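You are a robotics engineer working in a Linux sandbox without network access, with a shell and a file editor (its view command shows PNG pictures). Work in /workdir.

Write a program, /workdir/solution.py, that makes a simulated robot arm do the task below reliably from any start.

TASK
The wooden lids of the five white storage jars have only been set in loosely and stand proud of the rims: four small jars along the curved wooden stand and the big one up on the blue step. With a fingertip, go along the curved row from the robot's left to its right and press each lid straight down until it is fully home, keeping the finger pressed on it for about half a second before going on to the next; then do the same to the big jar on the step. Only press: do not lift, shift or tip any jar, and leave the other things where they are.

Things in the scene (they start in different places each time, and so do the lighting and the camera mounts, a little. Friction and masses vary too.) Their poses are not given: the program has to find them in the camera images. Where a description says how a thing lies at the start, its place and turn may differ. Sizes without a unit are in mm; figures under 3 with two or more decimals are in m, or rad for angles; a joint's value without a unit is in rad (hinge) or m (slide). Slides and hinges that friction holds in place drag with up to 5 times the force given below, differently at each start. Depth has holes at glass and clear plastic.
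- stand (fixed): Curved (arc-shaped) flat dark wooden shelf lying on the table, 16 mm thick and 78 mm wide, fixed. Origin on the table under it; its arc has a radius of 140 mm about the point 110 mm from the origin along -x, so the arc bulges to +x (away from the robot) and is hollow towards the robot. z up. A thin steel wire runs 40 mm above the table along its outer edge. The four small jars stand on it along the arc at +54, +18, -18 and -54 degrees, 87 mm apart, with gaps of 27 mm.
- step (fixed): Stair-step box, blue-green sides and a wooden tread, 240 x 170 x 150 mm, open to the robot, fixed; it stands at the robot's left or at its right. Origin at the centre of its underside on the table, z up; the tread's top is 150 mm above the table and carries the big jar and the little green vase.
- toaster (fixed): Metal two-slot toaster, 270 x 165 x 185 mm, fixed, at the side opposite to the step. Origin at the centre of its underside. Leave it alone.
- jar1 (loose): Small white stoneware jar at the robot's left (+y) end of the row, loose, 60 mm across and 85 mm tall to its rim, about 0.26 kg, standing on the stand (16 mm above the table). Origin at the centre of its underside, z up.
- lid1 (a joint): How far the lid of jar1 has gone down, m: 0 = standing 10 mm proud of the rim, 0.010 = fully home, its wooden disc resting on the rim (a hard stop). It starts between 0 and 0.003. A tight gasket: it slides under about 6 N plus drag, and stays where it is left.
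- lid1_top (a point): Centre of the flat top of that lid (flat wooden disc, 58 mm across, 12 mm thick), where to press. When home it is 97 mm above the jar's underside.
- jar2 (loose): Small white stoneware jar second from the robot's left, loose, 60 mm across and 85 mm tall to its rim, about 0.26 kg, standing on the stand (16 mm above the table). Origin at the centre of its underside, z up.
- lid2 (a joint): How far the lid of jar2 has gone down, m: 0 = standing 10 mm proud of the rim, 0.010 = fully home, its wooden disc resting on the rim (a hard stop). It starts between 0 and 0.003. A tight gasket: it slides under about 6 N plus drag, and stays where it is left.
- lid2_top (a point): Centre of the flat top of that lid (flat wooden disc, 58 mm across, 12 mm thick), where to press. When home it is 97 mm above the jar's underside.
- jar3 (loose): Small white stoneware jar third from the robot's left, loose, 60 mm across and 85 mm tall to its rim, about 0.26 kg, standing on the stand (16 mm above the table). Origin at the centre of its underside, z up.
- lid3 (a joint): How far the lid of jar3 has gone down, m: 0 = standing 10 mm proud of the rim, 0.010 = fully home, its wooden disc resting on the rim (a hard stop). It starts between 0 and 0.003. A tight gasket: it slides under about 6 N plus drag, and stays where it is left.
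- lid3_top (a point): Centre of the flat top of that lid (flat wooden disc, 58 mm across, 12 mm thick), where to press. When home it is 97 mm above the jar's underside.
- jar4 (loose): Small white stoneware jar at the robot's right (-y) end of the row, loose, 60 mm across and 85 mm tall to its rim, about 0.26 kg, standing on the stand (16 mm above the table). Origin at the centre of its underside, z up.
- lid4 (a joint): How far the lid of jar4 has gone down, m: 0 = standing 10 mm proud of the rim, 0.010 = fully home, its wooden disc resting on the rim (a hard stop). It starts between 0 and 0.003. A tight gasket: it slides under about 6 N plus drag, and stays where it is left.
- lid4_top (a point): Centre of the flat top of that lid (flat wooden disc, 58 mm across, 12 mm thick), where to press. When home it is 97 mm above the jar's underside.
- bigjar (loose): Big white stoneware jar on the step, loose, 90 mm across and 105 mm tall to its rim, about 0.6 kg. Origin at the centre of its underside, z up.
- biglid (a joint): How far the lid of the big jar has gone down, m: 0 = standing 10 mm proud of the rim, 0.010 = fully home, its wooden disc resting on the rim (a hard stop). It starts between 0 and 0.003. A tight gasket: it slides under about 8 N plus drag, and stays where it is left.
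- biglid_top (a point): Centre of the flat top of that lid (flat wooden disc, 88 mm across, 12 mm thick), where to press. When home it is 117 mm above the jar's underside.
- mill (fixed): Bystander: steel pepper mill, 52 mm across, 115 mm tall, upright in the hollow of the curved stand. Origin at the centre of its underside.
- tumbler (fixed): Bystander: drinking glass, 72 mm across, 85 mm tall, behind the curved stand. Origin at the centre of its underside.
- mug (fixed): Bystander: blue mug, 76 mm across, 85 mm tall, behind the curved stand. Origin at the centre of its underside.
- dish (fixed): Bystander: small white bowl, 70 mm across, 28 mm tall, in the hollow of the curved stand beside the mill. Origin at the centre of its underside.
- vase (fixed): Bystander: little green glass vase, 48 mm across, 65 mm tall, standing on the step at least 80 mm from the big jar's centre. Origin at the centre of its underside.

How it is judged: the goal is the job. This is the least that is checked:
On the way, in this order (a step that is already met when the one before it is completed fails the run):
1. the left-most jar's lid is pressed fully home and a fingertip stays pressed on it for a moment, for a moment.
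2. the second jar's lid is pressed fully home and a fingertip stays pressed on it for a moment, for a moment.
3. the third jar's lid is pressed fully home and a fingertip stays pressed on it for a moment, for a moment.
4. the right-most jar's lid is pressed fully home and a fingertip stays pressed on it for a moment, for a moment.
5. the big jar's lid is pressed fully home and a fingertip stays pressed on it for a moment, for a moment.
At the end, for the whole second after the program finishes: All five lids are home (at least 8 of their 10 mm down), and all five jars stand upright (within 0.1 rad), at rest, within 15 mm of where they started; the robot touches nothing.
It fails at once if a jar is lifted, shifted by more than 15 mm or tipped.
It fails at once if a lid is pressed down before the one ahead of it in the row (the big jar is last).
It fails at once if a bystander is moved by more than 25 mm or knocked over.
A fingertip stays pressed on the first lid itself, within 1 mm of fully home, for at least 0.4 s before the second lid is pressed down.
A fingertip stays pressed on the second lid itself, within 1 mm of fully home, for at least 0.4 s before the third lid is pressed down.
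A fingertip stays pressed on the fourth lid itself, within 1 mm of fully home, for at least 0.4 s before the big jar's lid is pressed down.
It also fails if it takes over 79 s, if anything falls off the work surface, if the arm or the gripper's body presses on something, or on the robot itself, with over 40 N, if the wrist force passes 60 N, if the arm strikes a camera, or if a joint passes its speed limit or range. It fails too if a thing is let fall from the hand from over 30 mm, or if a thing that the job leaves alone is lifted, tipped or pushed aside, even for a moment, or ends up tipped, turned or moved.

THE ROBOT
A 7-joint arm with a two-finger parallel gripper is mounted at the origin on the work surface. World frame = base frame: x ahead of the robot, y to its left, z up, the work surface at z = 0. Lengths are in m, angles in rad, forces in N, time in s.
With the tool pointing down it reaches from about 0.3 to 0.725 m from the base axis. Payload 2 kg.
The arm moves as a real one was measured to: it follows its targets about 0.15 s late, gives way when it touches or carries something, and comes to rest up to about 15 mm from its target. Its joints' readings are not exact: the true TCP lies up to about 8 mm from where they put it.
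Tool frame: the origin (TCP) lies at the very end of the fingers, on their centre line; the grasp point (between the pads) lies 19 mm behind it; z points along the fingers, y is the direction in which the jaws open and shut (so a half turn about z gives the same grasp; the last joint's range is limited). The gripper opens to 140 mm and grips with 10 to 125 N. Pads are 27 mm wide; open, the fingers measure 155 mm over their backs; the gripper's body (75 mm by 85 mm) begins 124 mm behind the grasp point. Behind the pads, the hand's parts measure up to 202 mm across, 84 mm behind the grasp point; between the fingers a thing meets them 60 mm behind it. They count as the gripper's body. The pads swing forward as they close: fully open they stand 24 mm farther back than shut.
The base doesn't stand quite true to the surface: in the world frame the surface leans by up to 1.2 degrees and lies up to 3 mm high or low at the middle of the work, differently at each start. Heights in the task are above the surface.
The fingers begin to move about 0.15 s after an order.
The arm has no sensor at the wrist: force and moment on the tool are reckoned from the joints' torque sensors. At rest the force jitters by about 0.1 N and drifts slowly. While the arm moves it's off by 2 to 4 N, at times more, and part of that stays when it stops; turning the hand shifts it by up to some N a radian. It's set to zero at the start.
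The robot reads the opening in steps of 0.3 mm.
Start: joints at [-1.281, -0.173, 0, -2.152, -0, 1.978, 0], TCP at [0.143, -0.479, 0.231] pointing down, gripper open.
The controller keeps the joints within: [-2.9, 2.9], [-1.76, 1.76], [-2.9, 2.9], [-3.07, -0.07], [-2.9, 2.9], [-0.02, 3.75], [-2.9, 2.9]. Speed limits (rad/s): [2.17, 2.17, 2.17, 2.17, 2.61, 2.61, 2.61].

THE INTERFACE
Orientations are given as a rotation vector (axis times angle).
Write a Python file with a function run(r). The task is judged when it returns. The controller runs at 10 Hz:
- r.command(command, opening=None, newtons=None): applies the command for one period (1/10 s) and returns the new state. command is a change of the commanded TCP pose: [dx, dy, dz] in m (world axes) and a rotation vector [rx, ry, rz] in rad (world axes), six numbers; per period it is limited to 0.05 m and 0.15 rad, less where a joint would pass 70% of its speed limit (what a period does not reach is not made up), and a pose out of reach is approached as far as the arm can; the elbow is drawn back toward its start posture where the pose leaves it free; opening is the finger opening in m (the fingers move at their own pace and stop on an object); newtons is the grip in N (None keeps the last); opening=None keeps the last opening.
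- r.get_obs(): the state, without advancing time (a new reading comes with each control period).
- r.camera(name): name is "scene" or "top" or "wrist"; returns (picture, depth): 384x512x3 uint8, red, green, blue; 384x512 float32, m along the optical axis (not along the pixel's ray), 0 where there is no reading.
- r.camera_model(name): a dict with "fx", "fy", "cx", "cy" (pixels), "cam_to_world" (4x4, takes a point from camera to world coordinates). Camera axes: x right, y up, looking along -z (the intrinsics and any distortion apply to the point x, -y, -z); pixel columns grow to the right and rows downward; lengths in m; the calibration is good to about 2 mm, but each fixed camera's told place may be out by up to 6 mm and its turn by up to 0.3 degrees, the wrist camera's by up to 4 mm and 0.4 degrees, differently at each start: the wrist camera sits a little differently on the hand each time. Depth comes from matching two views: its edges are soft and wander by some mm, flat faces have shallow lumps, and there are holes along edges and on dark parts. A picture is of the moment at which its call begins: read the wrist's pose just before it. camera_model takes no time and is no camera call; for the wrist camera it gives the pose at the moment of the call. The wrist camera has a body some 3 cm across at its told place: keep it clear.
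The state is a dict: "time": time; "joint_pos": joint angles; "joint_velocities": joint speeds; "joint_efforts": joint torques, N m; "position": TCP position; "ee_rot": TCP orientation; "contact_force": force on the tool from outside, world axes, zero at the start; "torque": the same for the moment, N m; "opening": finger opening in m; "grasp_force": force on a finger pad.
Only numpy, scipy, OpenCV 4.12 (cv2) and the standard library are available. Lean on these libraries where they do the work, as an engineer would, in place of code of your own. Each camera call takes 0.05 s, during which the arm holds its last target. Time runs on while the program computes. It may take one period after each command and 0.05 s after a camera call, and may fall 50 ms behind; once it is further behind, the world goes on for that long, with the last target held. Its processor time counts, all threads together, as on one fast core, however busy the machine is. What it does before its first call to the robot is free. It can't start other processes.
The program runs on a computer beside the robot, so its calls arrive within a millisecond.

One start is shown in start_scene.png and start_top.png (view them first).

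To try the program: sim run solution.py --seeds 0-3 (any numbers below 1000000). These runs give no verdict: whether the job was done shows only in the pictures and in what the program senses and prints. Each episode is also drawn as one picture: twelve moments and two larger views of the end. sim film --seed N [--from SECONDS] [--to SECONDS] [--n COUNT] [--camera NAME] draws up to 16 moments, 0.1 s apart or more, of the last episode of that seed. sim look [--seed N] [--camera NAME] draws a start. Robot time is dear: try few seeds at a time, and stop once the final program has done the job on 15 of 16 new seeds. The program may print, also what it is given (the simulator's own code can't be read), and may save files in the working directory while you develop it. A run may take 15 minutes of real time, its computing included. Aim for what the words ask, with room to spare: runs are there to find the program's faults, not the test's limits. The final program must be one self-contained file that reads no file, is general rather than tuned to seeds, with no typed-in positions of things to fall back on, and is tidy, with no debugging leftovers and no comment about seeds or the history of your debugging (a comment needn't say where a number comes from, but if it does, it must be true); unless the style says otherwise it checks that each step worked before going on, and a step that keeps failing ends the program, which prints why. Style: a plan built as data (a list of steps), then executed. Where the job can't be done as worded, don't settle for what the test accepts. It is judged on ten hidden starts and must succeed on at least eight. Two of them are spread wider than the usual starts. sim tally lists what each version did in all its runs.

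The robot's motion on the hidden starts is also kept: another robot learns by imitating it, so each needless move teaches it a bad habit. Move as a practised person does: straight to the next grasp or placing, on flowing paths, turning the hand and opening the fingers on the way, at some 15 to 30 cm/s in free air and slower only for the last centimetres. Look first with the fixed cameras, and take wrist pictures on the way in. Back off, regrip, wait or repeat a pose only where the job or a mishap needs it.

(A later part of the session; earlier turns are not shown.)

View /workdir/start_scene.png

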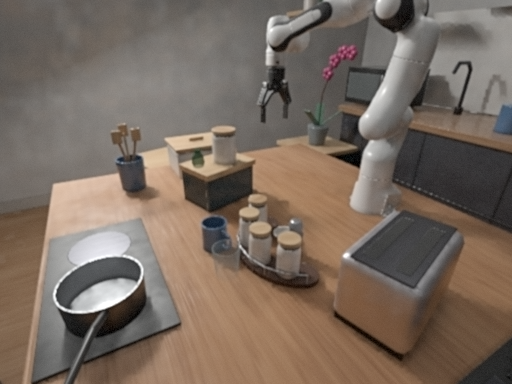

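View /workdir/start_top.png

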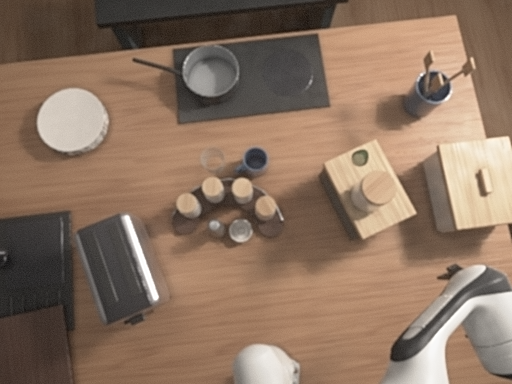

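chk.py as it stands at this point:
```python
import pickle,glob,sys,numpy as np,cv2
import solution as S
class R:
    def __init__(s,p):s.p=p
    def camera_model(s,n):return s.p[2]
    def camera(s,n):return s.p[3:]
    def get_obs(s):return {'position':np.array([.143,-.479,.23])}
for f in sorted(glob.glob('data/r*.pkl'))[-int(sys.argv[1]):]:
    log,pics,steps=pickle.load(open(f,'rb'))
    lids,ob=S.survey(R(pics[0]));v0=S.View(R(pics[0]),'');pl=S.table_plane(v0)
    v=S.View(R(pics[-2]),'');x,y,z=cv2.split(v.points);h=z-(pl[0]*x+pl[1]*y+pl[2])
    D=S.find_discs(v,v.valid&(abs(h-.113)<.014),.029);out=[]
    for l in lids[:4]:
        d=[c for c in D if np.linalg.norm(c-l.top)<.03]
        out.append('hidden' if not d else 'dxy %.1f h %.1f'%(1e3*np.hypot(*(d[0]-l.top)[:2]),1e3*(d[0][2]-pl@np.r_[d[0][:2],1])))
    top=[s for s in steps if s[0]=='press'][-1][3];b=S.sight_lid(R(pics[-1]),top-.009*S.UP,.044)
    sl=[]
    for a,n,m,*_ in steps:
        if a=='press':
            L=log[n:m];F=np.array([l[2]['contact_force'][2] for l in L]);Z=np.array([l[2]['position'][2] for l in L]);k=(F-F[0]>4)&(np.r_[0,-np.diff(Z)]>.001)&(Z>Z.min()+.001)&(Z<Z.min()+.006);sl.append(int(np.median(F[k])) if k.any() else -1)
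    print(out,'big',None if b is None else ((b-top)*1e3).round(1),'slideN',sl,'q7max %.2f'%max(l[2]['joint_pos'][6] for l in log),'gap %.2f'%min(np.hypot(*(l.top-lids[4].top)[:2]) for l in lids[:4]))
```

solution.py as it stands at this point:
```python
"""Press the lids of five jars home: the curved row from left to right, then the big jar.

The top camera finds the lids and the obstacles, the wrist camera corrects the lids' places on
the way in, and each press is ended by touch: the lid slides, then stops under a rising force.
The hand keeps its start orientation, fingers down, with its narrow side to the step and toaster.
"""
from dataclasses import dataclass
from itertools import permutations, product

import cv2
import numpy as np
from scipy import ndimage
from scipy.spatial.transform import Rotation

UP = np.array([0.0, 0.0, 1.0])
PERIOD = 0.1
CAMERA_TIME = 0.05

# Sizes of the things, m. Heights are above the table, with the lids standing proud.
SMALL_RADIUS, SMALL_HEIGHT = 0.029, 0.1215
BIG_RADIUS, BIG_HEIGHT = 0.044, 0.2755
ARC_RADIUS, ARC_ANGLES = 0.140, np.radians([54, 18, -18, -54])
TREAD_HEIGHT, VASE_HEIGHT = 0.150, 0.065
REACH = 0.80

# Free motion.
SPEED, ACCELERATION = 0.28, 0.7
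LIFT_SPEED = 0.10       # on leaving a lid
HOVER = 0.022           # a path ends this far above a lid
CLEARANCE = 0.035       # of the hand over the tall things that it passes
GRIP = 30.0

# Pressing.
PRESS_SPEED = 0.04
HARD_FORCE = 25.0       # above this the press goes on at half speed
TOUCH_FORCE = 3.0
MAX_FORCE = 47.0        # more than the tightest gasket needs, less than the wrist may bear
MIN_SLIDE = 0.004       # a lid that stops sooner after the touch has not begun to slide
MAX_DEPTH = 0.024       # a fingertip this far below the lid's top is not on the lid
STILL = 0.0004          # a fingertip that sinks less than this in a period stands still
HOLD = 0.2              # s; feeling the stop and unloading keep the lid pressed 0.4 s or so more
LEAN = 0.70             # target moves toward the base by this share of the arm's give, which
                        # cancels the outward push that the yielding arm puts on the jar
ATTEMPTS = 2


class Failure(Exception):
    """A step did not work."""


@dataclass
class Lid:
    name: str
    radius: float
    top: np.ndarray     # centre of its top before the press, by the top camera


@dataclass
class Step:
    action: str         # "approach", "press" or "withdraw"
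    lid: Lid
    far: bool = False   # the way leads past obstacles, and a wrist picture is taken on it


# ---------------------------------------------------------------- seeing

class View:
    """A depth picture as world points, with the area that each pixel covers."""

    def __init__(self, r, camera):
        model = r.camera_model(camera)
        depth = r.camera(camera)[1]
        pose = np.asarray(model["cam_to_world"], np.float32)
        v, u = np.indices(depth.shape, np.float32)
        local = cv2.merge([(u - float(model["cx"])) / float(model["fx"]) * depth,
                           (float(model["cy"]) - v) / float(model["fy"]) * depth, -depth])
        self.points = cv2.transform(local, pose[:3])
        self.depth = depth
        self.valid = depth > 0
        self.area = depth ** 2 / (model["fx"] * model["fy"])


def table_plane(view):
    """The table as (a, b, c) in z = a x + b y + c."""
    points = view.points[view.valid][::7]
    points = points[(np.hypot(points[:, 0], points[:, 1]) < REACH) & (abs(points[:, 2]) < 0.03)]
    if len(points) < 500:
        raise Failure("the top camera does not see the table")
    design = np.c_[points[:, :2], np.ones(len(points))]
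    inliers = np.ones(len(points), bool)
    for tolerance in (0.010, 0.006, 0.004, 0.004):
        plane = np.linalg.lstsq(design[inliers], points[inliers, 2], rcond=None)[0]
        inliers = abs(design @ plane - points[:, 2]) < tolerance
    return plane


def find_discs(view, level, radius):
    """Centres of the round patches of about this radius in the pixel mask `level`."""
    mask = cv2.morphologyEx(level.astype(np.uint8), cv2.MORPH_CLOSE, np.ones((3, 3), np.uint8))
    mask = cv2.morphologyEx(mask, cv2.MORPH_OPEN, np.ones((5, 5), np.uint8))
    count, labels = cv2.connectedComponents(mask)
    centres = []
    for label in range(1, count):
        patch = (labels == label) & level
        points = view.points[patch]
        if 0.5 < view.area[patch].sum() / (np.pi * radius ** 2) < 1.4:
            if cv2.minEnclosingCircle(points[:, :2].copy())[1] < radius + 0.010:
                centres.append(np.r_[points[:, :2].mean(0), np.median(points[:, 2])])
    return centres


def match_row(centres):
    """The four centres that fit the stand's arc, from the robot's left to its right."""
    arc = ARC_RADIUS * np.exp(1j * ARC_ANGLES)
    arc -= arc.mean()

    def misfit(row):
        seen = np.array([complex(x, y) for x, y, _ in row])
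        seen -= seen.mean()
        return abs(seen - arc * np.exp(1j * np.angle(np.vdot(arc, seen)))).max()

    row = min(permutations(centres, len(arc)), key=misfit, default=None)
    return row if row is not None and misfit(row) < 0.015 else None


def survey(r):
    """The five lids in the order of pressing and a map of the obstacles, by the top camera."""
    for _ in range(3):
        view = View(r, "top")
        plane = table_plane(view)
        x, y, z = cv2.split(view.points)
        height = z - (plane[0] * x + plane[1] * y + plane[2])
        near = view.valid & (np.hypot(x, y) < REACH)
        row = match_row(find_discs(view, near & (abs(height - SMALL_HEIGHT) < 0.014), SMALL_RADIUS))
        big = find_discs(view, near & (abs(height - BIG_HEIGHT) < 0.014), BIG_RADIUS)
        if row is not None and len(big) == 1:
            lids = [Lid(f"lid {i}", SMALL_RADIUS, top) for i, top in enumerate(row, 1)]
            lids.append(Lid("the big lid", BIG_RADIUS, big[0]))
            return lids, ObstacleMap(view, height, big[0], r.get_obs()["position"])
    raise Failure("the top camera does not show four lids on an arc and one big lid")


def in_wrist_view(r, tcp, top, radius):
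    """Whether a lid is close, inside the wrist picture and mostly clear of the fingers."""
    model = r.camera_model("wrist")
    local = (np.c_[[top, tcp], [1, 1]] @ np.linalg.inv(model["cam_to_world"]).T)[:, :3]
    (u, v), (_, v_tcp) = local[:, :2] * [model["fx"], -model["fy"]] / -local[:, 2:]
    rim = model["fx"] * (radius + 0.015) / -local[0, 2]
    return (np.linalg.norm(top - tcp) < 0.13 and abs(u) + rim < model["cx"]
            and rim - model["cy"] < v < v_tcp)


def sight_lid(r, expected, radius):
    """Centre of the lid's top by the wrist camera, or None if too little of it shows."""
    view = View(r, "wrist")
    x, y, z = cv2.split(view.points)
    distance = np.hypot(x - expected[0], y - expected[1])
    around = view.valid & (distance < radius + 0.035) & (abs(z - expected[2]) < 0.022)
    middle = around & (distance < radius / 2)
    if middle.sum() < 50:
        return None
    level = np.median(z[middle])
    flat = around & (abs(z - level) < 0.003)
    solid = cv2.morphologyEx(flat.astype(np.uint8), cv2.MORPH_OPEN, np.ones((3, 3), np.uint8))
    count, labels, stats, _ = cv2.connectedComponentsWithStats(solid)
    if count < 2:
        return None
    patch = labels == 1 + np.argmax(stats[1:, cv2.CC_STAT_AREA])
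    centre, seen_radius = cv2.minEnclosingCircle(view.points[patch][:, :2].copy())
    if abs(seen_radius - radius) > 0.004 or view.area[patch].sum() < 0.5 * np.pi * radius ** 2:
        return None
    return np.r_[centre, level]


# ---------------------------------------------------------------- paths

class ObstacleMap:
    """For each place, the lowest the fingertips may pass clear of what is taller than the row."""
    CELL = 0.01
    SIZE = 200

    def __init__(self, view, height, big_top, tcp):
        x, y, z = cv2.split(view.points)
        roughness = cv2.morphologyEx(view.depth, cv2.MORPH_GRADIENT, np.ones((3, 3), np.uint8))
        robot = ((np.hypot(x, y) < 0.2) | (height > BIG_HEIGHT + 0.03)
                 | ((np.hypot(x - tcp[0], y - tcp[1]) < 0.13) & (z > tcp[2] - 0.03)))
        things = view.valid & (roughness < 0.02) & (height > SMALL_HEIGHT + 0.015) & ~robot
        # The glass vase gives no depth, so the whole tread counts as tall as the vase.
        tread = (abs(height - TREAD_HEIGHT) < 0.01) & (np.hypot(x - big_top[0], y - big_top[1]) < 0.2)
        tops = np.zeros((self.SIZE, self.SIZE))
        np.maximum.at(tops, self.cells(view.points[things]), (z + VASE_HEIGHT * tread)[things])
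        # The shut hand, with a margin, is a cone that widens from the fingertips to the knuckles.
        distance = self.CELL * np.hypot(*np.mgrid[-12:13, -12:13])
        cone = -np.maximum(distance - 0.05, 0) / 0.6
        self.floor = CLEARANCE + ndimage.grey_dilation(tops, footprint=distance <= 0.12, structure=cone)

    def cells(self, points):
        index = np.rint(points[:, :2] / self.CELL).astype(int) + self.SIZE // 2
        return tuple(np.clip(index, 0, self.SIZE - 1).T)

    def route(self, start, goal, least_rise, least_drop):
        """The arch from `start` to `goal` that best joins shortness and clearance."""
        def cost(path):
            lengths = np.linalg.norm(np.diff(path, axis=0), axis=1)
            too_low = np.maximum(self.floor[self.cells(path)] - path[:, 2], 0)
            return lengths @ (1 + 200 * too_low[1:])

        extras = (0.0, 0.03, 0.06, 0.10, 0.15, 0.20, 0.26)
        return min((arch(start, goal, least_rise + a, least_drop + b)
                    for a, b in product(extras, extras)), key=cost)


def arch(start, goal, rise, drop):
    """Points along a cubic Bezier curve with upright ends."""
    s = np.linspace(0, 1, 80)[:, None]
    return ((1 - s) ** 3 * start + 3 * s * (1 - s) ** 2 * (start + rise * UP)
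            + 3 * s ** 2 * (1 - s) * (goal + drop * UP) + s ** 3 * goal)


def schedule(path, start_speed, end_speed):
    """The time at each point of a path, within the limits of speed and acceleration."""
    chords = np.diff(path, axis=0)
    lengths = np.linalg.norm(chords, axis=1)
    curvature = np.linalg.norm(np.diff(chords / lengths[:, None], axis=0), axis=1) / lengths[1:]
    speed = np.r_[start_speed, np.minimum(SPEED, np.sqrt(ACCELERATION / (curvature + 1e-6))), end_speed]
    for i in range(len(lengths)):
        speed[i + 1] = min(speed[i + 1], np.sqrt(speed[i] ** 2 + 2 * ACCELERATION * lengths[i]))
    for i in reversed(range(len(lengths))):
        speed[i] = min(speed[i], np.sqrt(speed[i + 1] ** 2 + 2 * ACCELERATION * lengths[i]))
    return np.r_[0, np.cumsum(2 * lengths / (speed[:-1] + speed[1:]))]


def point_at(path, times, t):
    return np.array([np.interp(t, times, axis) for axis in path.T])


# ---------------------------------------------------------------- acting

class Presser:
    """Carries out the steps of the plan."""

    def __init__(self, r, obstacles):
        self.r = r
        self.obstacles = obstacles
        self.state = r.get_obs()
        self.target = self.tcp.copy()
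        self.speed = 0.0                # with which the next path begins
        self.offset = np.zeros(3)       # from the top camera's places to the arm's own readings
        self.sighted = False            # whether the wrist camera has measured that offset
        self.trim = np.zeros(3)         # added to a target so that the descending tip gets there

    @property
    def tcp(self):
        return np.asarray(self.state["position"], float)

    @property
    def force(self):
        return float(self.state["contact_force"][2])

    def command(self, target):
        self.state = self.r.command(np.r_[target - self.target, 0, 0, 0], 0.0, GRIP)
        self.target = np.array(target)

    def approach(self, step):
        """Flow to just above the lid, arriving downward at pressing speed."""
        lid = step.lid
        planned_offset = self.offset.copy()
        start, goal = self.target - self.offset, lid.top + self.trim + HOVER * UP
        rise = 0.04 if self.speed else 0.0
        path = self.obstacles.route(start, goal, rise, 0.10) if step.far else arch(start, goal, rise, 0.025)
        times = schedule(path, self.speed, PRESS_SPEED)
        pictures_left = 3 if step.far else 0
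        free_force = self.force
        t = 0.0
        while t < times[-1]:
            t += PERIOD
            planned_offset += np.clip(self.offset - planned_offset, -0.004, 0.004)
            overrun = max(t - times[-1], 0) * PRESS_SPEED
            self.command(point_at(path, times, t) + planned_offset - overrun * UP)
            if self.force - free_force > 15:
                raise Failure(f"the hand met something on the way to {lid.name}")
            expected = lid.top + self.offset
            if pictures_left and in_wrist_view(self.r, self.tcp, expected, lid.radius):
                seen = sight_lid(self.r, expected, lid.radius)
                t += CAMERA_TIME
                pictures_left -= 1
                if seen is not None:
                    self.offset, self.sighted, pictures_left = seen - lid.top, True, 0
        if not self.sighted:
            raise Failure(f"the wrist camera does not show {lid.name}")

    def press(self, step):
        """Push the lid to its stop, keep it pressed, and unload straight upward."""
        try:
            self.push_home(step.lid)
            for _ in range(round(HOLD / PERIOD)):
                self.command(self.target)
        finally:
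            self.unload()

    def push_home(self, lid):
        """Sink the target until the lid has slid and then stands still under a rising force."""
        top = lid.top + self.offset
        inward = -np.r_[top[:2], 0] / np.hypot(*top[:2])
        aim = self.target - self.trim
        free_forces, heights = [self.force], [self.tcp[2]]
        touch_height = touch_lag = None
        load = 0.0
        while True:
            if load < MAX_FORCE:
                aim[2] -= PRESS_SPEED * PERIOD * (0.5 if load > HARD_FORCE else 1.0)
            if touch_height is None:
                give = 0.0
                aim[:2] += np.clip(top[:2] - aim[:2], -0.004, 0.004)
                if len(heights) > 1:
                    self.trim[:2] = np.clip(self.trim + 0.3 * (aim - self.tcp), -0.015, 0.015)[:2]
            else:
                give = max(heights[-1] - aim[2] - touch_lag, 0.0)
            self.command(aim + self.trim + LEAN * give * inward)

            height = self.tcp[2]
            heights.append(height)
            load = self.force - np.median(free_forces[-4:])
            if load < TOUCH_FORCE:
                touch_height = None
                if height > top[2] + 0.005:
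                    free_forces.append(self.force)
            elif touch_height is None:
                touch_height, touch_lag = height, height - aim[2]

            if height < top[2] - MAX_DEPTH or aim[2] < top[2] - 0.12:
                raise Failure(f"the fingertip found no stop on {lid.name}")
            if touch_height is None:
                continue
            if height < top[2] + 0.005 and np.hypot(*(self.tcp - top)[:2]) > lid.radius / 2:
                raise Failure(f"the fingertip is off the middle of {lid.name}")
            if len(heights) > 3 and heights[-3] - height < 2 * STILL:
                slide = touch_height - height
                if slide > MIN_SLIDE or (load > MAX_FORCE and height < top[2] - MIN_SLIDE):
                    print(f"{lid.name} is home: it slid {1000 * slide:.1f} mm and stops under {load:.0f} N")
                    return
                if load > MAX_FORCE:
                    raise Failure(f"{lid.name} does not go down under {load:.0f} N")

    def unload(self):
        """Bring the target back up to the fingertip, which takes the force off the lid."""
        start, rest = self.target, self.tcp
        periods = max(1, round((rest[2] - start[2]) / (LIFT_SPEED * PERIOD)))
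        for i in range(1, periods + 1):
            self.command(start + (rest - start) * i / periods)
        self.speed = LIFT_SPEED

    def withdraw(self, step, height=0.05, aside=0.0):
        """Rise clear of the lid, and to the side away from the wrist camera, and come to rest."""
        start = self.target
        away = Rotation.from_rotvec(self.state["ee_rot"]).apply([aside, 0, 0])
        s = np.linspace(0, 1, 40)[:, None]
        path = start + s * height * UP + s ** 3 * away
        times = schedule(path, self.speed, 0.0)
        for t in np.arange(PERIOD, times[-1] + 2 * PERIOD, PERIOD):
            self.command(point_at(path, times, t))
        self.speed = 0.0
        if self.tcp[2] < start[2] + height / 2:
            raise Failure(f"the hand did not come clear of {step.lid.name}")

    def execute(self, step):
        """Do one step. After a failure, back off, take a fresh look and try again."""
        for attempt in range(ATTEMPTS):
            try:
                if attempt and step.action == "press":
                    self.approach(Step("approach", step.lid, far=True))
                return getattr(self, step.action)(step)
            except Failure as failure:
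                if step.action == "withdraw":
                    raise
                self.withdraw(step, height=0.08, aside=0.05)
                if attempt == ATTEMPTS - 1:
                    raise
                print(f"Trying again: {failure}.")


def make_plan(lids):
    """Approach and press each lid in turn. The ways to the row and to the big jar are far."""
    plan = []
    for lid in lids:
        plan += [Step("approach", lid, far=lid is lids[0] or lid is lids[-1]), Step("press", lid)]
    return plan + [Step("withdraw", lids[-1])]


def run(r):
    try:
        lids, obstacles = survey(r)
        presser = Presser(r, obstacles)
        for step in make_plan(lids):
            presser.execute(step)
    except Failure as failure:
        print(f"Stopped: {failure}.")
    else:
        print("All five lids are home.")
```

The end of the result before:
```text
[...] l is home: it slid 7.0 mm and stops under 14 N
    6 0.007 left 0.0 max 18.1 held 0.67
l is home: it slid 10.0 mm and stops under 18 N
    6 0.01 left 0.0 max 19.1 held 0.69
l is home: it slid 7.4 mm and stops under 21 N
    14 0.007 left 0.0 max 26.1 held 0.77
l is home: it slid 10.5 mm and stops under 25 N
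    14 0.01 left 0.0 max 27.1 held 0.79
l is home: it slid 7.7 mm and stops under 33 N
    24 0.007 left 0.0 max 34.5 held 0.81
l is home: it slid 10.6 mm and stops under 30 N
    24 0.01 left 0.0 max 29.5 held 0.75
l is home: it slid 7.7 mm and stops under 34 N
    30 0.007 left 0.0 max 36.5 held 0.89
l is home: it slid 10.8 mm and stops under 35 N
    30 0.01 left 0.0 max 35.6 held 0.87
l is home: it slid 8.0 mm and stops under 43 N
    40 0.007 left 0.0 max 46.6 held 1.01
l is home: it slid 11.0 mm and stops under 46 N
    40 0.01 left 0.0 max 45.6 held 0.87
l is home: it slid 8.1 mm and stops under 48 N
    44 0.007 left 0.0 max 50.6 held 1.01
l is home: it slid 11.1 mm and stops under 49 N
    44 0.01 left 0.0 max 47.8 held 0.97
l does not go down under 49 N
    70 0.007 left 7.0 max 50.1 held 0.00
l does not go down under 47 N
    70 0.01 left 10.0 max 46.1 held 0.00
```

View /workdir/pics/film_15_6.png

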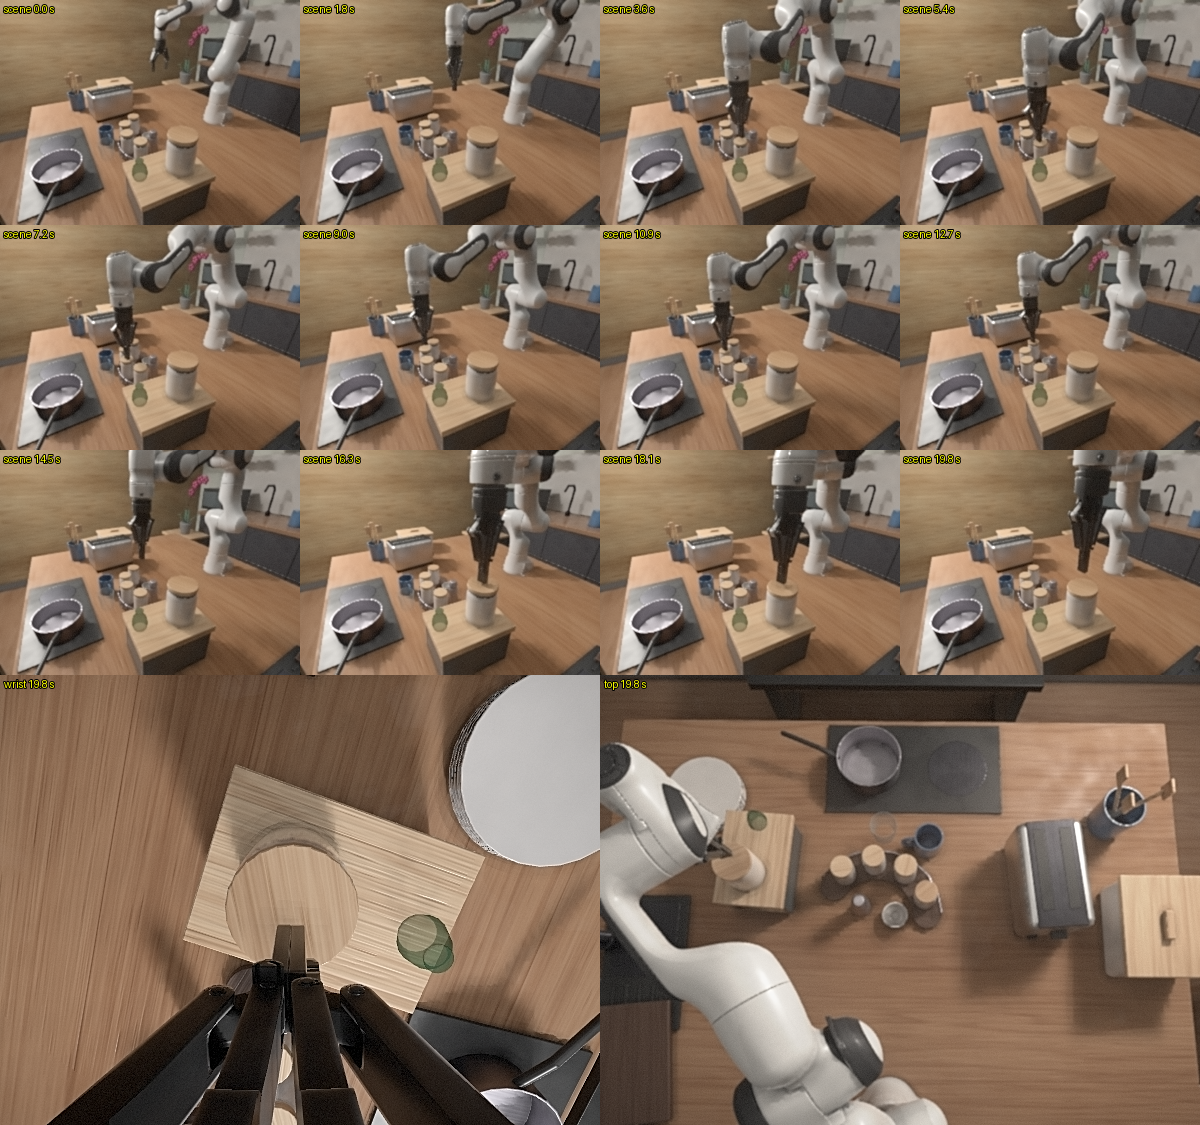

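```bash
cd /workdir; cat solution.py > fault.py; cat >> fault.py <<'E'

_s=sight_lid;_n=[0]
def sight_lid(*a):
    _n[0]+=1;x=_s(*a);print('sight',_n[0],x)
    return None if _n[0]<=3 else x
_p=Presser.push_home;_k=[0]
def ph(self,lid):
    _k[0]+=1
    if _k[0]==3:
        for i in range(4):self.command(self.target-.004*UP)
        raise Failure('injected')
    _p(self,lid)
Presser.push_home=ph
E
cat tail.py >> fault.py; sim run fault.py --seeds 3; python3 chk.py 1
```

```text
seed 3: ran (22.75 s)
  peaks (forces smoothed over 0.04 s; joint_speed as a share of its limit): {'wrist_N': 29.54, 'joint_speed': 0.41}
  printed:
    sight 1 [0.52818918 0.0840093  0.12448813]
    sight 2 [0.52913767 0.0852804  0.12464327]
    sight 3 [0.52876842 0.08542336 0.1246916 ]
    Trying again: the wrist camera does not show lid 1.
    sight 4 [0.52986014 0.08395345 0.12424996]
    lid 1 is home: it slid 9.7 mm and stops under 28 N
    lid 2 is home: it slid 7.8 mm and stops under 22 N
    Trying again: injected.
    sight 5 [ 0.59680474 -0.06720866  0.12562901]
    lid 3 is home: it slid 9.9 mm and stops under 25 N
    lid 4 is home: it slid 8.9 mm and stops under 26 N
    sight 6 [ 0.55751371 -0.34519517  0.27855694]
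    the big lid is home: it slid 10.0 mm and stops under 25 N
    All five lids are home.
    wrist pics at [25, 26, 27, 38, 113, 181]
     off [ 6.  1. -1.] touch [-0.3 -0.6 -1.1] home [ -0.7  -0.7 -10.9] drift 1.1 F [-1.5  1.4 29.5] held 8 free 6 n 20
     off [ 6.  1. -1.] touch [-3.6  0.6  0.2] home [-4.1  0.7 -7.6] drift 0.5 F [-3.1  1.6 25.3] held 8 free 6 n 18
     off [ 7. -2. -0.] touch [ 0.7 -0.4 -1.4] home [ -0.6  -0.1 -11.4] drift 1.3 F [-1.9  1.7 27.5] held 8 free 28 n 41
     off [ 7. -2. -0.] touch [ 0.1  1.6 -1.7] home [ -0.9   2.1 -10.7] drift 1.2 F [-2.1  2.7 28.6] held 8 free 7 n 20
     off [ 4. -6.  2.] touch [ 1.9  0.3 -2.2] home [  1.5   1.2 -12.3] drift 1.0 F [-0.  -2.1 27.5] held 7 free 6 n 21
seed 3 drawn, picture: /workdir/pics/film_16_3.png
1 run
['dxy 1.9 h 111.3', 'dxy 1.4 h 110.2', 'dxy 1.5 h 111.5', 'dxy 1.9 h 111.8'] big [ 0.4  0.  -9.4] slideN [11, 6, 11, 12, 12] q7max 1.43 gap 0.20
```

```bash
cd /workdir; python3 - <<'E'
s=open('solution.py').read()
s=s.replace('''LEAN = 0.70             # target moves toward the base by this share of the arm's give, which
                        # cancels the outward push that the yielding arm puts on the jar''','''LEAN = 0.70             # the target moves toward the base by this share of the arm's give,
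                        # against the outward push that the yielding arm puts on the jar''')
s=s.replace("REACH = 0.80\n","SEARCH_RADIUS = 0.80    # from the robot's base\n").replace("< REACH","< SEARCH_RADIUS")
s=s.replace('''"""Rise clear of the lid, and to the side away from the wrist camera, and come to rest."""''','''"""Rise clear of the lid and stop. Going `aside` too gives the wrist camera a free view."""''')
open('solution.py','w').write(s)
E
sed -n 1,60p solution.py; cat solution.py tail.py > dev.py; sim run dev.py --seeds 100-105 | grep -v "is home\|drawn\|printed"; python3 chk.py 6
```

```text
"""Press the lids of five jars home: the curved row from left to right, then the big jar.

The top camera finds the lids and the obstacles, the wrist camera corrects the lids' places on
the way in, and each press is ended by touch: the lid slides, then stops under a rising force.
The hand keeps its start orientation, fingers down, with its narrow side to the step and toaster.
"""
from dataclasses import dataclass
from itertools import permutations, product

import cv2
import numpy as np
from scipy import ndimage
from scipy.spatial.transform import Rotation

UP = np.array([0.0, 0.0, 1.0])
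PERIOD = 0.1
CAMERA_TIME = 0.05

# Sizes of the things, m. Heights are above the table, with the lids standing proud.
SMALL_RADIUS, SMALL_HEIGHT = 0.029, 0.1215
BIG_RADIUS, BIG_HEIGHT = 0.044, 0.2755
ARC_RADIUS, ARC_ANGLES = 0.140, np.radians([54, 18, -18, -54])
TREAD_HEIGHT, VASE_HEIGHT = 0.150, 0.065
SEARCH_RADIUS = 0.80    # from the robot's base

# Free motion.
SPEED, ACCELERATION = 0.28, 0.7
LIFT_SPEED = 0.10       # on leaving a lid
HOVER = 0.022           # a path ends this far above a lid
CLEARANCE = 0.035       # of the hand over the tall things that it passes
GRIP = 30.0

# Pressing.
PRESS_SPEED = 0.04
HARD_FORCE = 25.0       # above this the press goes on at half speed
TOUCH_FORCE = 3.0
MAX_FORCE = 47.0        # more than the tightest gasket needs, less than the wrist may bear
MIN_SLIDE = 0.004       # a lid that stops sooner after the touch has not begun to slide
MAX_DEPTH = 0.024       # a fingertip this far below the lid's top is not on the lid
STILL = 0.0004          # a fingertip that sinks less than this in a period stands still
HOLD = 0.2              # s; feeling the stop and unloading keep the lid pressed 0.4 s or so more
LEAN = 0.70             # the target moves toward the base by this share of the arm's give,
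                        # against the outward push that the yielding arm puts on the jar
ATTEMPTS = 2


class Failure(Exception):
    """A step did not work."""


@dataclass
class Lid:
    name: str
    radius: float
    top: np.ndarray     # centre of its top before the press, by the top camera


@dataclass
class Step:
    action: str         # "approach", "press" or "withdraw"
seed 100: ran (19.25 s)
  peaks (forces smoothed over 0.04 s; joint_speed as a share of its limit): {'wrist_N': 31.23, 'joint_speed': 0.37}
    All five lids are home.
    wrist pics at [26, 147]
     off [9. 6. 5.] touch [-0.5 -0.2 -0.6] home [-0.4 -0.3 -9. ] drift 2.3 F [-4.9  1.5 31.5] held 8 free 6 n 20
     off [9. 6. 5.] touch [-1.8 -0.5 -0.6] home [-2.7 -0.5 -9. ] drift 1.0 F [-2.2  0.2 25.7] held 7 free 6 n 17
     off [9. 6. 5.] touch [-0.4  0.7 -1.6] home [ -1.7   1.  -11.4] drift 1.4 F [-3.2 -1.3 27.4] held 8 free 7 n 20
     off [9. 6. 5.] touch [-0.3  0.7 -2.9] home [ -1.3   1.1 -11.1] drift 1.1 F [-3.   0.2 29.4] held 8 free 7 n 20
     off [11.  8.  6.] touch [-1.2 -2.8 -0.1] home [ -1.8  -3.4 -10.4] drift 0.9 F [ 1.2  1.3 28. ] held 7 free 6 n 20
seed 101: ran (19.32 s, 0.07 s of it while the program computed)
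  peaks (forces smoothed over 0.04 s; joint_speed as a share of its limit): {'wrist_N': 29.97, 'joint_speed': 0.41}
    All five lids are home.
    wrist pics at [28, 150]
     off [ 7. -0. -0.] touch [-0.5 -0.7 -0.7] home [ 0.1 -1.1 -8.6] drift 2.7 F [-5.5  2.5 29.2] held 8 free 6 n 19
     off [ 7. -0. -0.] touch [-0.7 -0.5  0.9] home [-1.6 -0.7 -9.7] drift 1.0 F [-0.1  1.3 26.6] held 7 free 5 n 19
     off [ 7. -0. -0.] touch [-2.4  0.5  0.1] home [-3.3  0.6 -8.6] drift 1.0 F [-2.9 -1.3 30.3] held 7 free 7 n 20
     off [ 7. -0. -0.] touch [-0.9  1.7 -0.6] home [-2.1  1.9 -8.4] drift 1.2 F [-3.1  1.8 29.4] held 8 free 7 n 20
     off [  4. -14.   1.] touch [-0.6 -2.8 -0.7] home [  0.3  -2.1 -11.5] drift 1.2 F [-1.3 -3.3 24.9] held 8 free 6 n 20
seed 102: ran (17.8 s)
  peaks (forces smoothed over 0.04 s; joint_speed as a share of its limit): {'wrist_N': 29.73, 'joint_speed': 0.46}
    All five lids are home.
    wrist pics at [23, 135, 136]
     off [ 0. -4. -3.] touch [-1.5 -0.9  3.8] home [-1.8 -0.5 -3.8] drift 2.4 F [-4.1  0.7 30.5] held 7 free 5 n 18
     off [ 0. -4. -3.] touch [-2.1  0.1  2.4] home [-2.5  0.3 -5.4] drift 0.9 F [-2.5  1.4 28.9] held 8 free 5 n 18
     off [ 0. -4. -3.] touch [-0.1 -0.4  4.3] home [-1.  -0.1 -4.2] drift 1.0 F [-4.8  0.1 28.7] held 8 free 5 n 17
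     off [ 0. -4. -3.] touch [0.7 1.9 4. ] home [-0.4  2.6 -3.8] drift 1.4 F [-3.8  3.7 28.4] held 7 free 6 n 17
     off [ -5. -11.  -1.] touch [ 1.4 -0.   3.5] home [ 1.1  0.7 -6.4] drift 0.8 F [-1.6 -3.5 24.9] held 7 free 5 n 19
seed 103: ran (18.65 s)
  peaks (forces smoothed over 0.04 s; joint_speed as a share of its limit): {'wrist_N': 33.7, 'joint_speed': 0.33}
    All five lids are home.
    wrist pics at [23, 143]
     off [  7. -14.   0.] touch [ 0.5 -0.6  1.1] home [-1.4 -0.  -6.4] drift 2.3 F [-4.3  1.4 34.1] held 8 free 6 n 19
     off [  7. -14.   0.] touch [2.3 0.7 3.9] home [ 1.   0.4 -6.9] drift 2.0 F [ 0.7  2.  25.7] held 7 free 4 n 18
     off [  7. -14.   0.] touch [-4.   1.2  4.3] home [-5.7  1.5 -4. ] drift 1.7 F [-3.8  0.6 29.2] held 8 free 6 n 19
     off [  7. -14.   0.] touch [-0.8  1.4  4.3] home [-1.9  1.8 -5.6] drift 1.1 F [-1.7  1.5 28.2] held 8 free 6 n 19
     off [13. -9.  0.] touch [ 1.4 -1.1  1.4] home [ 0.8 -1.5 -6.3] drift 0.8 F [ 1.4  2.2 24.3] held 6 free 5 n 18
seed 104: ran (19.05 s)
  peaks (forces smoothed over 0.04 s; joint_speed as a share of its limit): {'wrist_N': 29.85, 'joint_speed': 0.35}
    All five lids are home.
    wrist pics at [25, 145]
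     off [10. -5.  7.] touch [-0.  -0.4 -0.5] home [-1.3 -0.3 -7.6] drift 1.9 F [-4.5  1.1 29.7] held 8 free 6 n 19
     off [10. -5.  7.] touch [-1.1 -0.1  2.2] home [-1.9  0.1 -7.1] drift 0.8 F [-3.3  2.1 27.7] held 8 free 5 n 18
     off [10. -5.  7.] touch [-1.1  0.7 -1.6] home [-2.3  1.1 -9.2] drift 1.3 F [-2.6 -0.3 29.2] held 8 free 7 n 20
     off [10. -5.  7.] touch [-0.4  2.1  1.3] home [-1.4  2.6 -7.1] drift 1.1 F [-2.2  1.7 29.5] held 8 free 6 n 19
     off [15. -1.  8.] touch [-2.  -3.1  0.2] home [ -2.8  -3.5 -10.3] drift 1.0 F [-1.6  0.4 24.9] held 7 free 6 n 20
seed 105: ran (18.55 s)
  peaks (forces smoothed over 0.04 s; joint_speed as a share of its limit): {'wrist_N': 29.8, 'joint_speed': 0.28}
    All five lids are home.
    wrist pics at [27, 142]
     off [ 1. -8.  8.] touch [ 1.2 -0.4 -0.7] home [ 0.3 -0.2 -7.4] drift 1.1 F [-3.4  0.1 28. ] held 8 free 7 n 19
     off [ 1. -8.  8.] touch [-2.7 -0.5  0.6] home [-4.  -0.4 -8.5] drift 1.4 F [-2.9  1.8 29.8] held 8 free 6 n 19
     off [ 1. -8.  8.] touch [-0.6 -0.1  1.6] home [-1.2 -0.1 -7.8] drift 0.8 F [-3.4  0.1 28.1] held 8 free 5 n 18
     off [ 1. -8.  8.] touch [-0.4  2.   1.1] home [-1.2  2.3 -7.3] drift 1.5 F [-1.7  3.  26.9] held 8 free 6 n 19
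     off [ -2. -12.   9.] touch [-0.6 -1.  -0.1] home [-1.2 -0.5 -9.9] drift 0.8 F [ 1.5  1.7 26.6] held 8 free 6 n 19
6 run
['dxy 3.9 h 109.9', 'dxy 2.2 h 112.6', 'dxy 1.9 h 111.4', 'dxy 2.5 h 112.0'] big [ 0.1 -0.3 -9.3] slideN [13, 12, 9, 11, 12] q7max 1.35 gap 0.28
['dxy 1.4 h 111.3', 'dxy 0.7 h 110.2', 'dxy 1.7 h 111.5', 'dxy 1.3 h 110.8'] big [ 0.7  0.8 -6.1] slideN [12, 11, 13, 12, 11] q7max 1.81 gap 0.29
['dxy 2.4 h 110.8', 'dxy 1.6 h 110.2', 'dxy 0.2 h 110.5', 'dxy 2.8 h 112.7'] big [  1.4  -0.9 -10. ] slideN [13, 13, 14, 12, 13] q7max 1.68 gap 0.37
['dxy 1.1 h 110.1', 'dxy 0.6 h 110.8', 'dxy 0.5 h 111.0', 'dxy 2.8 h 112.2'] big [ 0.6  2.1 -9.3] slideN [14, 10, 13, 13, 14] q7max 1.97 gap 0.24
['dxy 0.9 h 112.0', 'dxy 1.2 h 109.1', 'dxy 2.0 h 112.1', 'dxy 1.0 h 111.2'] big [ 0.4  1.1 -9.3] slideN [12, 13, 11, 12, 14] q7max 1.88 gap 0.25
['dxy 1.7 h 111.0', 'dxy 1.1 h 112.4', 'dxy 1.4 h 112.0', 'dxy 0.3 h 112.8'] big [-0.8  0.5 -9.3] slideN [7, 13, 11, 12, 13] q7max 1.41 gap 0.24
```

```bash
cd /workdir; sim run dev.py --seeds 106-111 | grep -v "is home:\|drawn\|printed"; python3 chk.py 6; sim run solution.py --seeds 112-115; sim tally
```

```text
seed 106: ran (19.05 s)
  peaks (forces smoothed over 0.04 s; joint_speed as a share of its limit): {'wrist_N': 29.54, 'joint_speed': 0.31}
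    All five lids are home.
    wrist pics at [24, 145]
     off [7. 2. 4.] touch [-0.3 -0.1 -1.2] home [-1.1 -0.2 -8.8] drift 2.2 F [-3.   3.1 28.5] held 8 free 6 n 19
     off [7. 2. 4.] touch [-2.1  0.   0.1] home [-2.1  0.3 -7.5] drift 0.5 F [-1.6 -0.3 30.9] held 7 free 5 n 17
     off [7. 2. 4.] touch [-2.3  1.1  1.3] home [-3.   1.6 -8.9] drift 1.0 F [-3.   0.4 28.9] held 8 free 6 n 20
     off [7. 2. 4.] touch [-0.1  2.1 -1.1] home [-1.2  2.8 -9. ] drift 1.3 F [-2.2  1.5 30.2] held 8 free 7 n 20
     off [8. 7. 4.] touch [-0.7 -1.8 -1. ] home [ -1.3  -2.2 -10.5] drift 0.7 F [-0.   0.2 26.9] held 7 free 6 n 20
seed 107: ran (18.15 s)
  peaks (forces smoothed over 0.04 s; joint_speed as a share of its limit): {'wrist_N': 31.89, 'joint_speed': 0.52}
    All five lids are home.
    wrist pics at [23, 139]
     off [2. 5. 4.] touch [ 0.5 -0.5  2. ] home [-1.3 -0.3 -5.7] drift 1.8 F [-4.3  1.5 32.9] held 8 free 6 n 19
     off [2. 5. 4.] touch [-0.9  0.1  2.3] home [-1.7  0.3 -7.7] drift 0.8 F [-2.2  2.9 27. ] held 8 free 5 n 18
     off [2. 5. 4.] touch [-1.2 -0.1  1.8] home [-2.1  0.1 -6.2] drift 0.9 F [-1.7  0.3 26.9] held 8 free 5 n 18
     off [2. 5. 4.] touch [0.2 1.7 2.5] home [-1.1  2.5 -6.5] drift 1.5 F [-2.9  3.3 29.3] held 8 free 6 n 19
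     off [ 4. -3.  3.] touch [1.  1.  1.7] home [ 0.4  1.5 -7.6] drift 0.8 F [-0.3 -1.2 25.1] held 7 free 5 n 19
seed 108: ran (18.45 s)
  peaks (forces smoothed over 0.04 s; joint_speed as a share of its limit): {'wrist_N': 30.69, 'joint_speed': 0.34}
    All five lids are home.
    wrist pics at [25, 142]
     off [ 5. -3.  1.] touch [ 0.1 -0.9  2. ] home [-1.2 -1.2 -5.4] drift 1.6 F [-4.8  2.3 28. ] held 8 free 6 n 18
     off [ 5. -3.  1.] touch [-0.8  1.8  2.4] home [-1.5  2.1 -6.2] drift 0.8 F [-0.5  2.2 29. ] held 8 free 6 n 19
     off [ 5. -3.  1.] touch [-0.8  0.5  1.4] home [-1.5  1.  -8.2] drift 0.9 F [-3.7  0.1 27.1] held 8 free 6 n 19
     off [ 5. -3.  1.] touch [-0.5  1.   0.9] home [-0.8  1.5 -9.5] drift 1.3 F [-2.4  2.5 32.1] held 8 free 6 n 20
     off [-1. -9. -1.] touch [0.8 1.5 1.9] home [ 0.7  2.5 -7.8] drift 1.0 F [-0.8 -0.5 27. ] held 7 free 5 n 19
seed 109: ran (19.25 s)
  peaks (forces smoothed over 0.04 s; joint_speed as a share of its limit): {'wrist_N': 34.13, 'joint_speed': 0.39}
    All five lids are home.
    wrist pics at [27, 148]
     off [11. 11.  6.] touch [ 1.7  0.1 -0.6] home [-0.3 -0.1 -8.8] drift 2.4 F [-5.9 -0.2 33.9] held 8 free 7 n 20
     off [11. 11.  6.] touch [ 0.2 -0.5 -1. ] home [ -0.7  -0.7 -11.5] drift 1.0 F [-2.7  0.7 30.1] held 7 free 6 n 19
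     off [11. 11.  6.] touch [-1.  -0.1 -1.2] home [-2.2 -0.4 -9.7] drift 1.2 F [-2.   0.7 31.5] held 8 free 7 n 20
     off [11. 11.  6.] touch [ 0.1  0.7 -0.8] home [-1.   0.8 -8.6] drift 1.2 F [-4.4  1.4 29.5] held 8 free 7 n 19
     off [12. 15.  5.] touch [-0.3  0.6 -0.5] home [ -0.6   0.1 -10.5] drift 0.6 F [-1.7 -0.6 26.7] held 8 free 7 n 20
seed 110: ran (19.45 s)
  peaks (forces smoothed over 0.04 s; joint_speed as a share of its limit): {'wrist_N': 30.16, 'joint_speed': 0.42}
    All five lids are home.
    wrist pics at [26, 149]
     off [17. -3. 12.] touch [ 0.1  0.5 -1.8] home [-0.4  0.4 -9.6] drift 1.9 F [-5.1  0.4 29. ] held 7 free 6 n 19
     off [17. -3. 12.] touch [-2.8 -1.6 -2.4] home [ -3.8  -1.6 -10.4] drift 1.0 F [-3.5  1.6 29.3] held 8 free 7 n 20
     off [17. -3. 12.] touch [-2.2  0.6 -0.6] home [-2.8  0.7 -8.5] drift 0.6 F [-3.1  1.8 26.5] held 8 free 7 n 19
     off [17. -3. 12.] touch [ 0.4  1.3 -1.5] home [-0.9  1.9 -9.3] drift 1.5 F [-2.5  1.2 30.2] held 8 free 7 n 20
     off [18.  3. 13.] touch [-0.1 -2.7 -1.9] home [ -0.6  -3.2 -11.5] drift 0.8 F [ 1.4  1.5 26.4] held 7 free 6 n 20
seed 111: ran (19.45 s)
  peaks (forces smoothed over 0.04 s; joint_speed as a share of its limit): {'wrist_N': 32.29, 'joint_speed': 0.28}
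    All five lids are home.
    wrist pics at [24, 150]
     off [5. 5. 4.] touch [ 0.2  0.3 -1.6] home [ -0.4   0.3 -10.9] drift 1.6 F [-3.2  1.4 31.5] held 7 free 6 n 20
     off [5. 5. 4.] touch [-4.6 -1.1 -1.8] home [ -5.1  -1.2 -12.5] drift 0.9 F [-2.6  1.2 30.5] held 8 free 6 n 20
     off [5. 5. 4.] touch [-0.4 -0.2 -2.4] home [ -0.9  -0.3 -12.5] drift 0.9 F [-2.9 -0.  30.6] held 8 free 6 n 20
     off [5. 5. 4.] touch [-0.4  1.  -1. ] home [-1.8  1.5 -9.5] drift 1.5 F [-3.3  1.8 29.3] held 8 free 7 n 20
     off [ 4. 10.  5.] touch [-0.9  0.2 -1.7] home [-1.2 -0.2 -9.7] drift 0.5 F [-2.1  1.6 23.3] held 8 free 6 n 19
6 run
['dxy 0.1 h 110.9', 'dxy 2.6 h 110.3', 'dxy 0.3 h 109.8', 'dxy 0.6 h 111.4'] big [ 1.4  1.3 -8.2] slideN [12, 13, 14, 13, 13] q7max 1.80 gap 0.27
['dxy 2.1 h 110.7', 'dxy 0.2 h 110.2', 'dxy 2.7 h 111.3', 'dxy 0.5 h 112.1'] big [ 0.8  0.1 -9.3] slideN [9, 12, 12, 13, 13] q7max 1.44 gap 0.31
['dxy 0.5 h 110.9', 'dxy 0.2 h 110.7', 'dxy 2.1 h 112.1', 'dxy 0.7 h 111.8'] big [-0.4 -0.1 -8.5] slideN [13, 12, 13, 13, 12] q7max 1.36 gap 0.21
['dxy 1.5 h 111.2', 'dxy 2.3 h 110.3', 'dxy 0.6 h 110.9', 'dxy 0.7 h 109.9'] big [ 0.6  1.6 -9.6] slideN [13, 14, 14, 11, 13] q7max 2.13 gap 0.20
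['dxy 2.6 h 110.0', 'dxy 0.9 h 112.5', 'dxy 0.7 h 112.8', 'dxy 2.6 h 111.3'] big [ 1.7  2.4 -7.3] slideN [12, 13, 14, 13, 11] q7max 2.03 gap 0.27
['dxy 0.8 h 111.5', 'dxy 0.9 h 111.5', 'dxy 0.9 h 110.8', 'dxy 0.9 h 112.3'] big [ 1.   0.6 -8.5] slideN [12, 13, 9, 13, 13] q7max 1.96 gap 0.26
seed 112: ran (18.87 s, 0.12 s of it while the program computed)
  peaks (forces smoothed over 0.04 s; joint_speed as a share of its limit): {'wrist_N': 30.17, 'joint_speed': 0.35}
  printed:
    lid 1 is home: it slid 8.8 mm and stops under 26 N
    lid 2 is home: it slid 8.6 mm and stops under 20 N
    lid 3 is home: it slid 9.7 mm and stops under 28 N
    lid 4 is home: it slid 9.0 mm and stops under 27 N
    the big lid is home: it slid 8.8 mm and stops under 23 N
    All five lids are home.
seed 113: ran (18.66 s, 0.06 s of it while the program computed)
  peaks (forces smoothed over 0.04 s; joint_speed as a share of its limit): {'wrist_N': 31.16, 'joint_speed': 0.33}
  printed:
    lid 1 is home: it slid 8.0 mm and stops under 25 N
    lid 2 is home: it slid 9.3 mm and stops under 26 N
    lid 3 is home: it slid 7.6 mm and stops under 24 N
    lid 4 is home: it slid 9.2 mm and stops under 28 N
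    the big lid is home: it slid 9.1 mm and stops under 24 N
    All five lids are home.
seed 114: ran (18.52 s, 0.07 s of it while the program computed)
  peaks (forces smoothed over 0.04 s; joint_speed as a share of its limit): {'wrist_N': 33.35, 'joint_speed': 0.37}
  printed:
    lid 1 is home: it slid 9.6 mm and stops under 29 N
    lid 2 is home: it slid 10.2 mm and stops under 25 N
    lid 3 is home: it slid 9.1 mm and stops under 26 N
    lid 4 is home: it slid 7.8 mm and stops under 24 N
    the big lid is home: it slid 8.1 mm and stops under 20 N
    All five lids are home.
seed 115: ran (18.05 s)
  peaks (forces smoothed over 0.04 s; joint_speed as a share of its limit): {'wrist_N': 28.34, 'joint_speed': 0.32}
  printed:
    lid 1 is home: it slid 6.7 mm and stops under 27 N
    lid 2 is home: it slid 10.6 mm and stops under 22 N
    lid 3 is home: it slid 9.0 mm and stops under 20 N
    lid 4 is home: it slid 9.4 mm and stops under 26 N
    the big lid is home: it slid 7.6 mm and stops under 23 N
    All five lids are home.
seed 112 drawn, picture: /workdir/pics/film_32_112.png
seed 113 drawn, picture: /workdir/pics/film_32_113.png
seed 114 drawn, picture: /workdir/pics/film_32_114.png
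seed 115 drawn, picture: /workdir/pics/film_32_115.png
4 run
version 1, grab.py: 1 runs, on seeds 0; peak wrist force 0 N, highest fall 0 mm, largest shift of a thing to be left alone 0 mm
version 2, grab.py: 9 runs, on seeds 1-9; peak wrist force 0 N, highest fall 0 mm, largest shift of a thing to be left alone 0 mm
version 3, exp.py: 1 runs, on seeds 0; peak wrist force 42 N, highest fall 0 mm, largest shift of a thing to be left alone 1 mm
version 4, dev.py: 1 runs, on seeds 1; peak wrist force 31 N, highest fall 0 mm, largest shift of a thing to be left alone 1 mm
version 5, dev.py: 3 runs, on seeds 5-7; peak wrist force 31 N, highest fall 0 mm, largest shift of a thing to be left alone 1 mm
version 6, fault.py: 1 runs, on seeds 3; peak wrist force 30 N, highest fall 0 mm, largest shift of a thing to be left alone 0 mm
version 7, dev.py: 12 runs, on seeds 100-111; peak wrist force 34 N, highest fall 0 mm, largest shift of a thing to be left alone 2 mm
version 8, solution.py as it stands: 4 runs, on seeds 112-115; peak wrist force 33 N, highest fall 0 mm, largest shift of a thing to be left alone 2 mm
```

```bash
cd /workdir; python3 -c "
import cv2,numpy as np
cv2.imwrite('d.png',np.vstack([np.hstack([cv2.imread('pics/film_32_%d.png'%s)[675:] for s in p]) for p in((112,113),(114,115))]))"; grep -n -i "seed\|debug\|open(" solution.py; awk 'length>110' solution.py
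```

View /workdir/d.png

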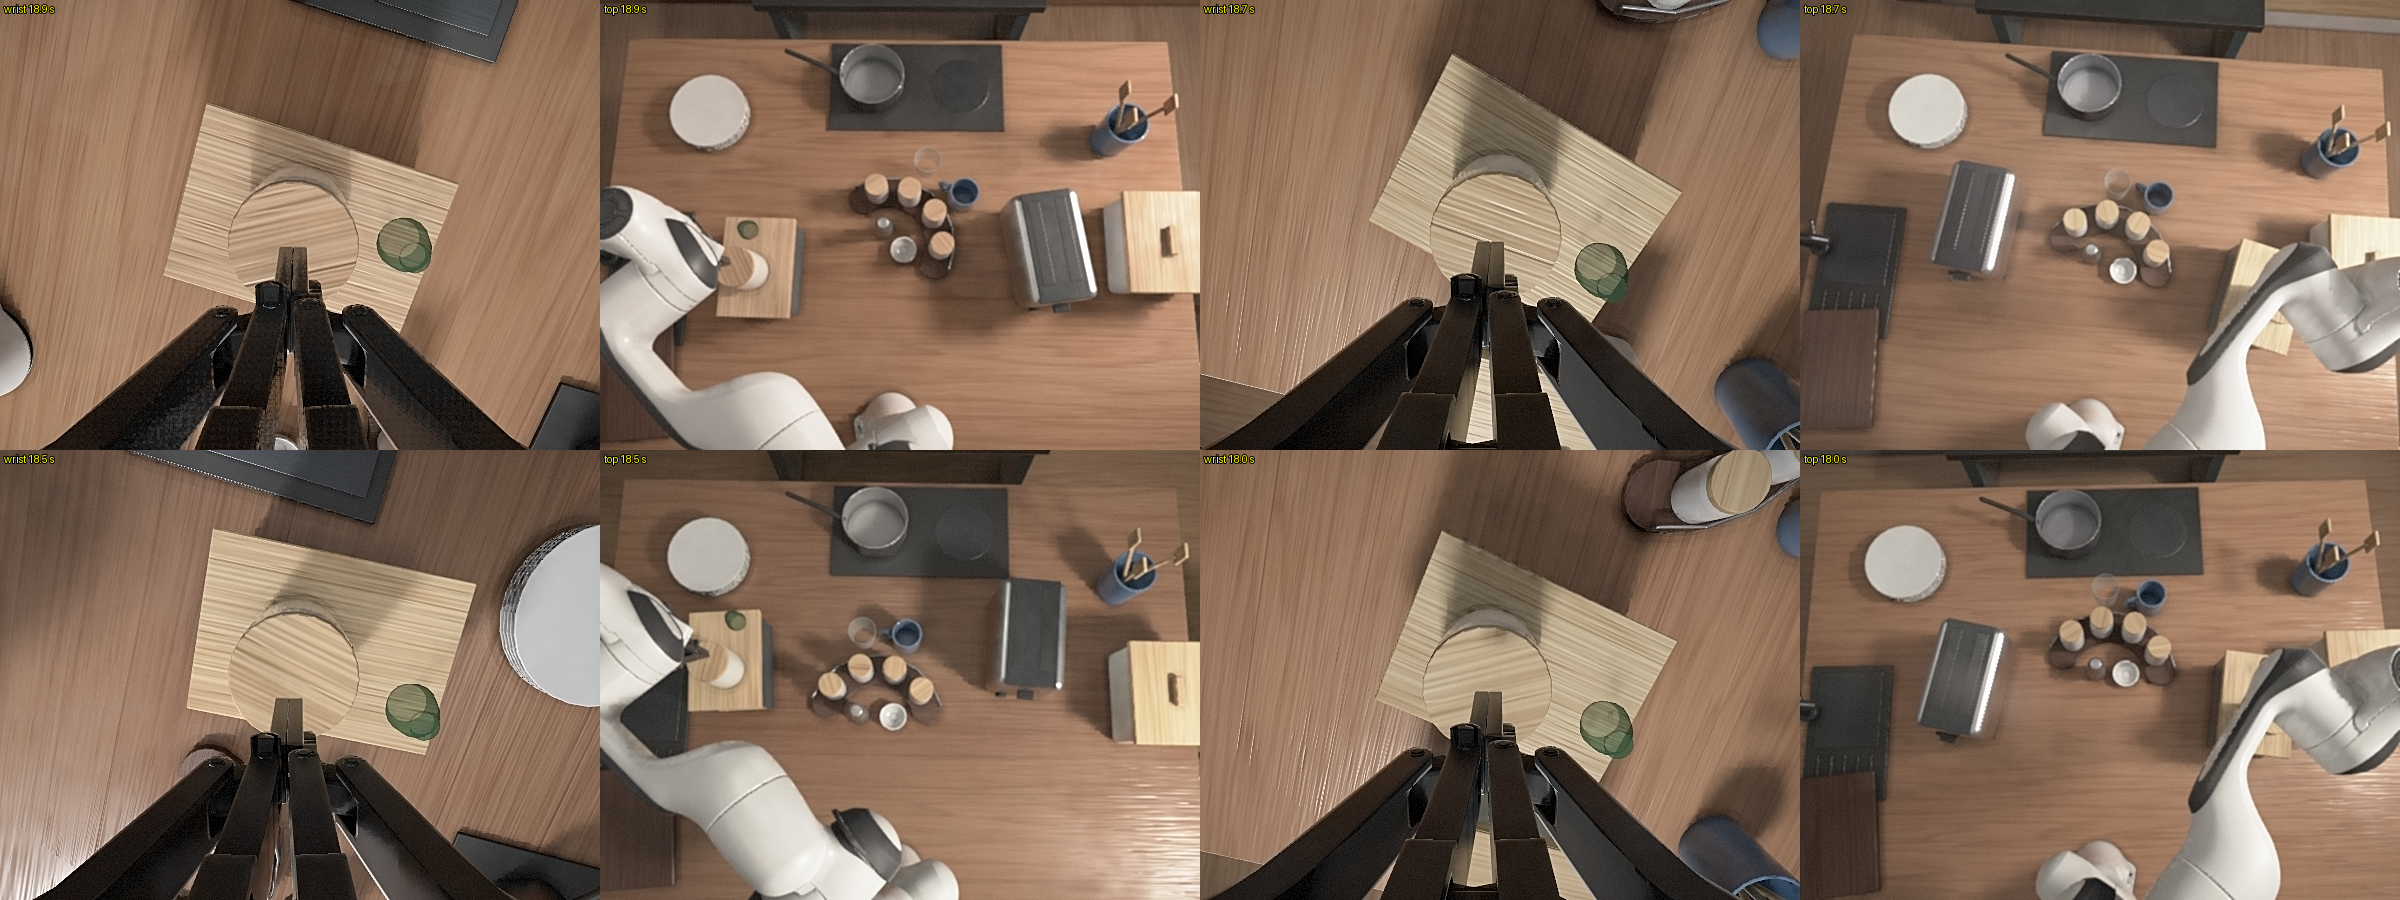

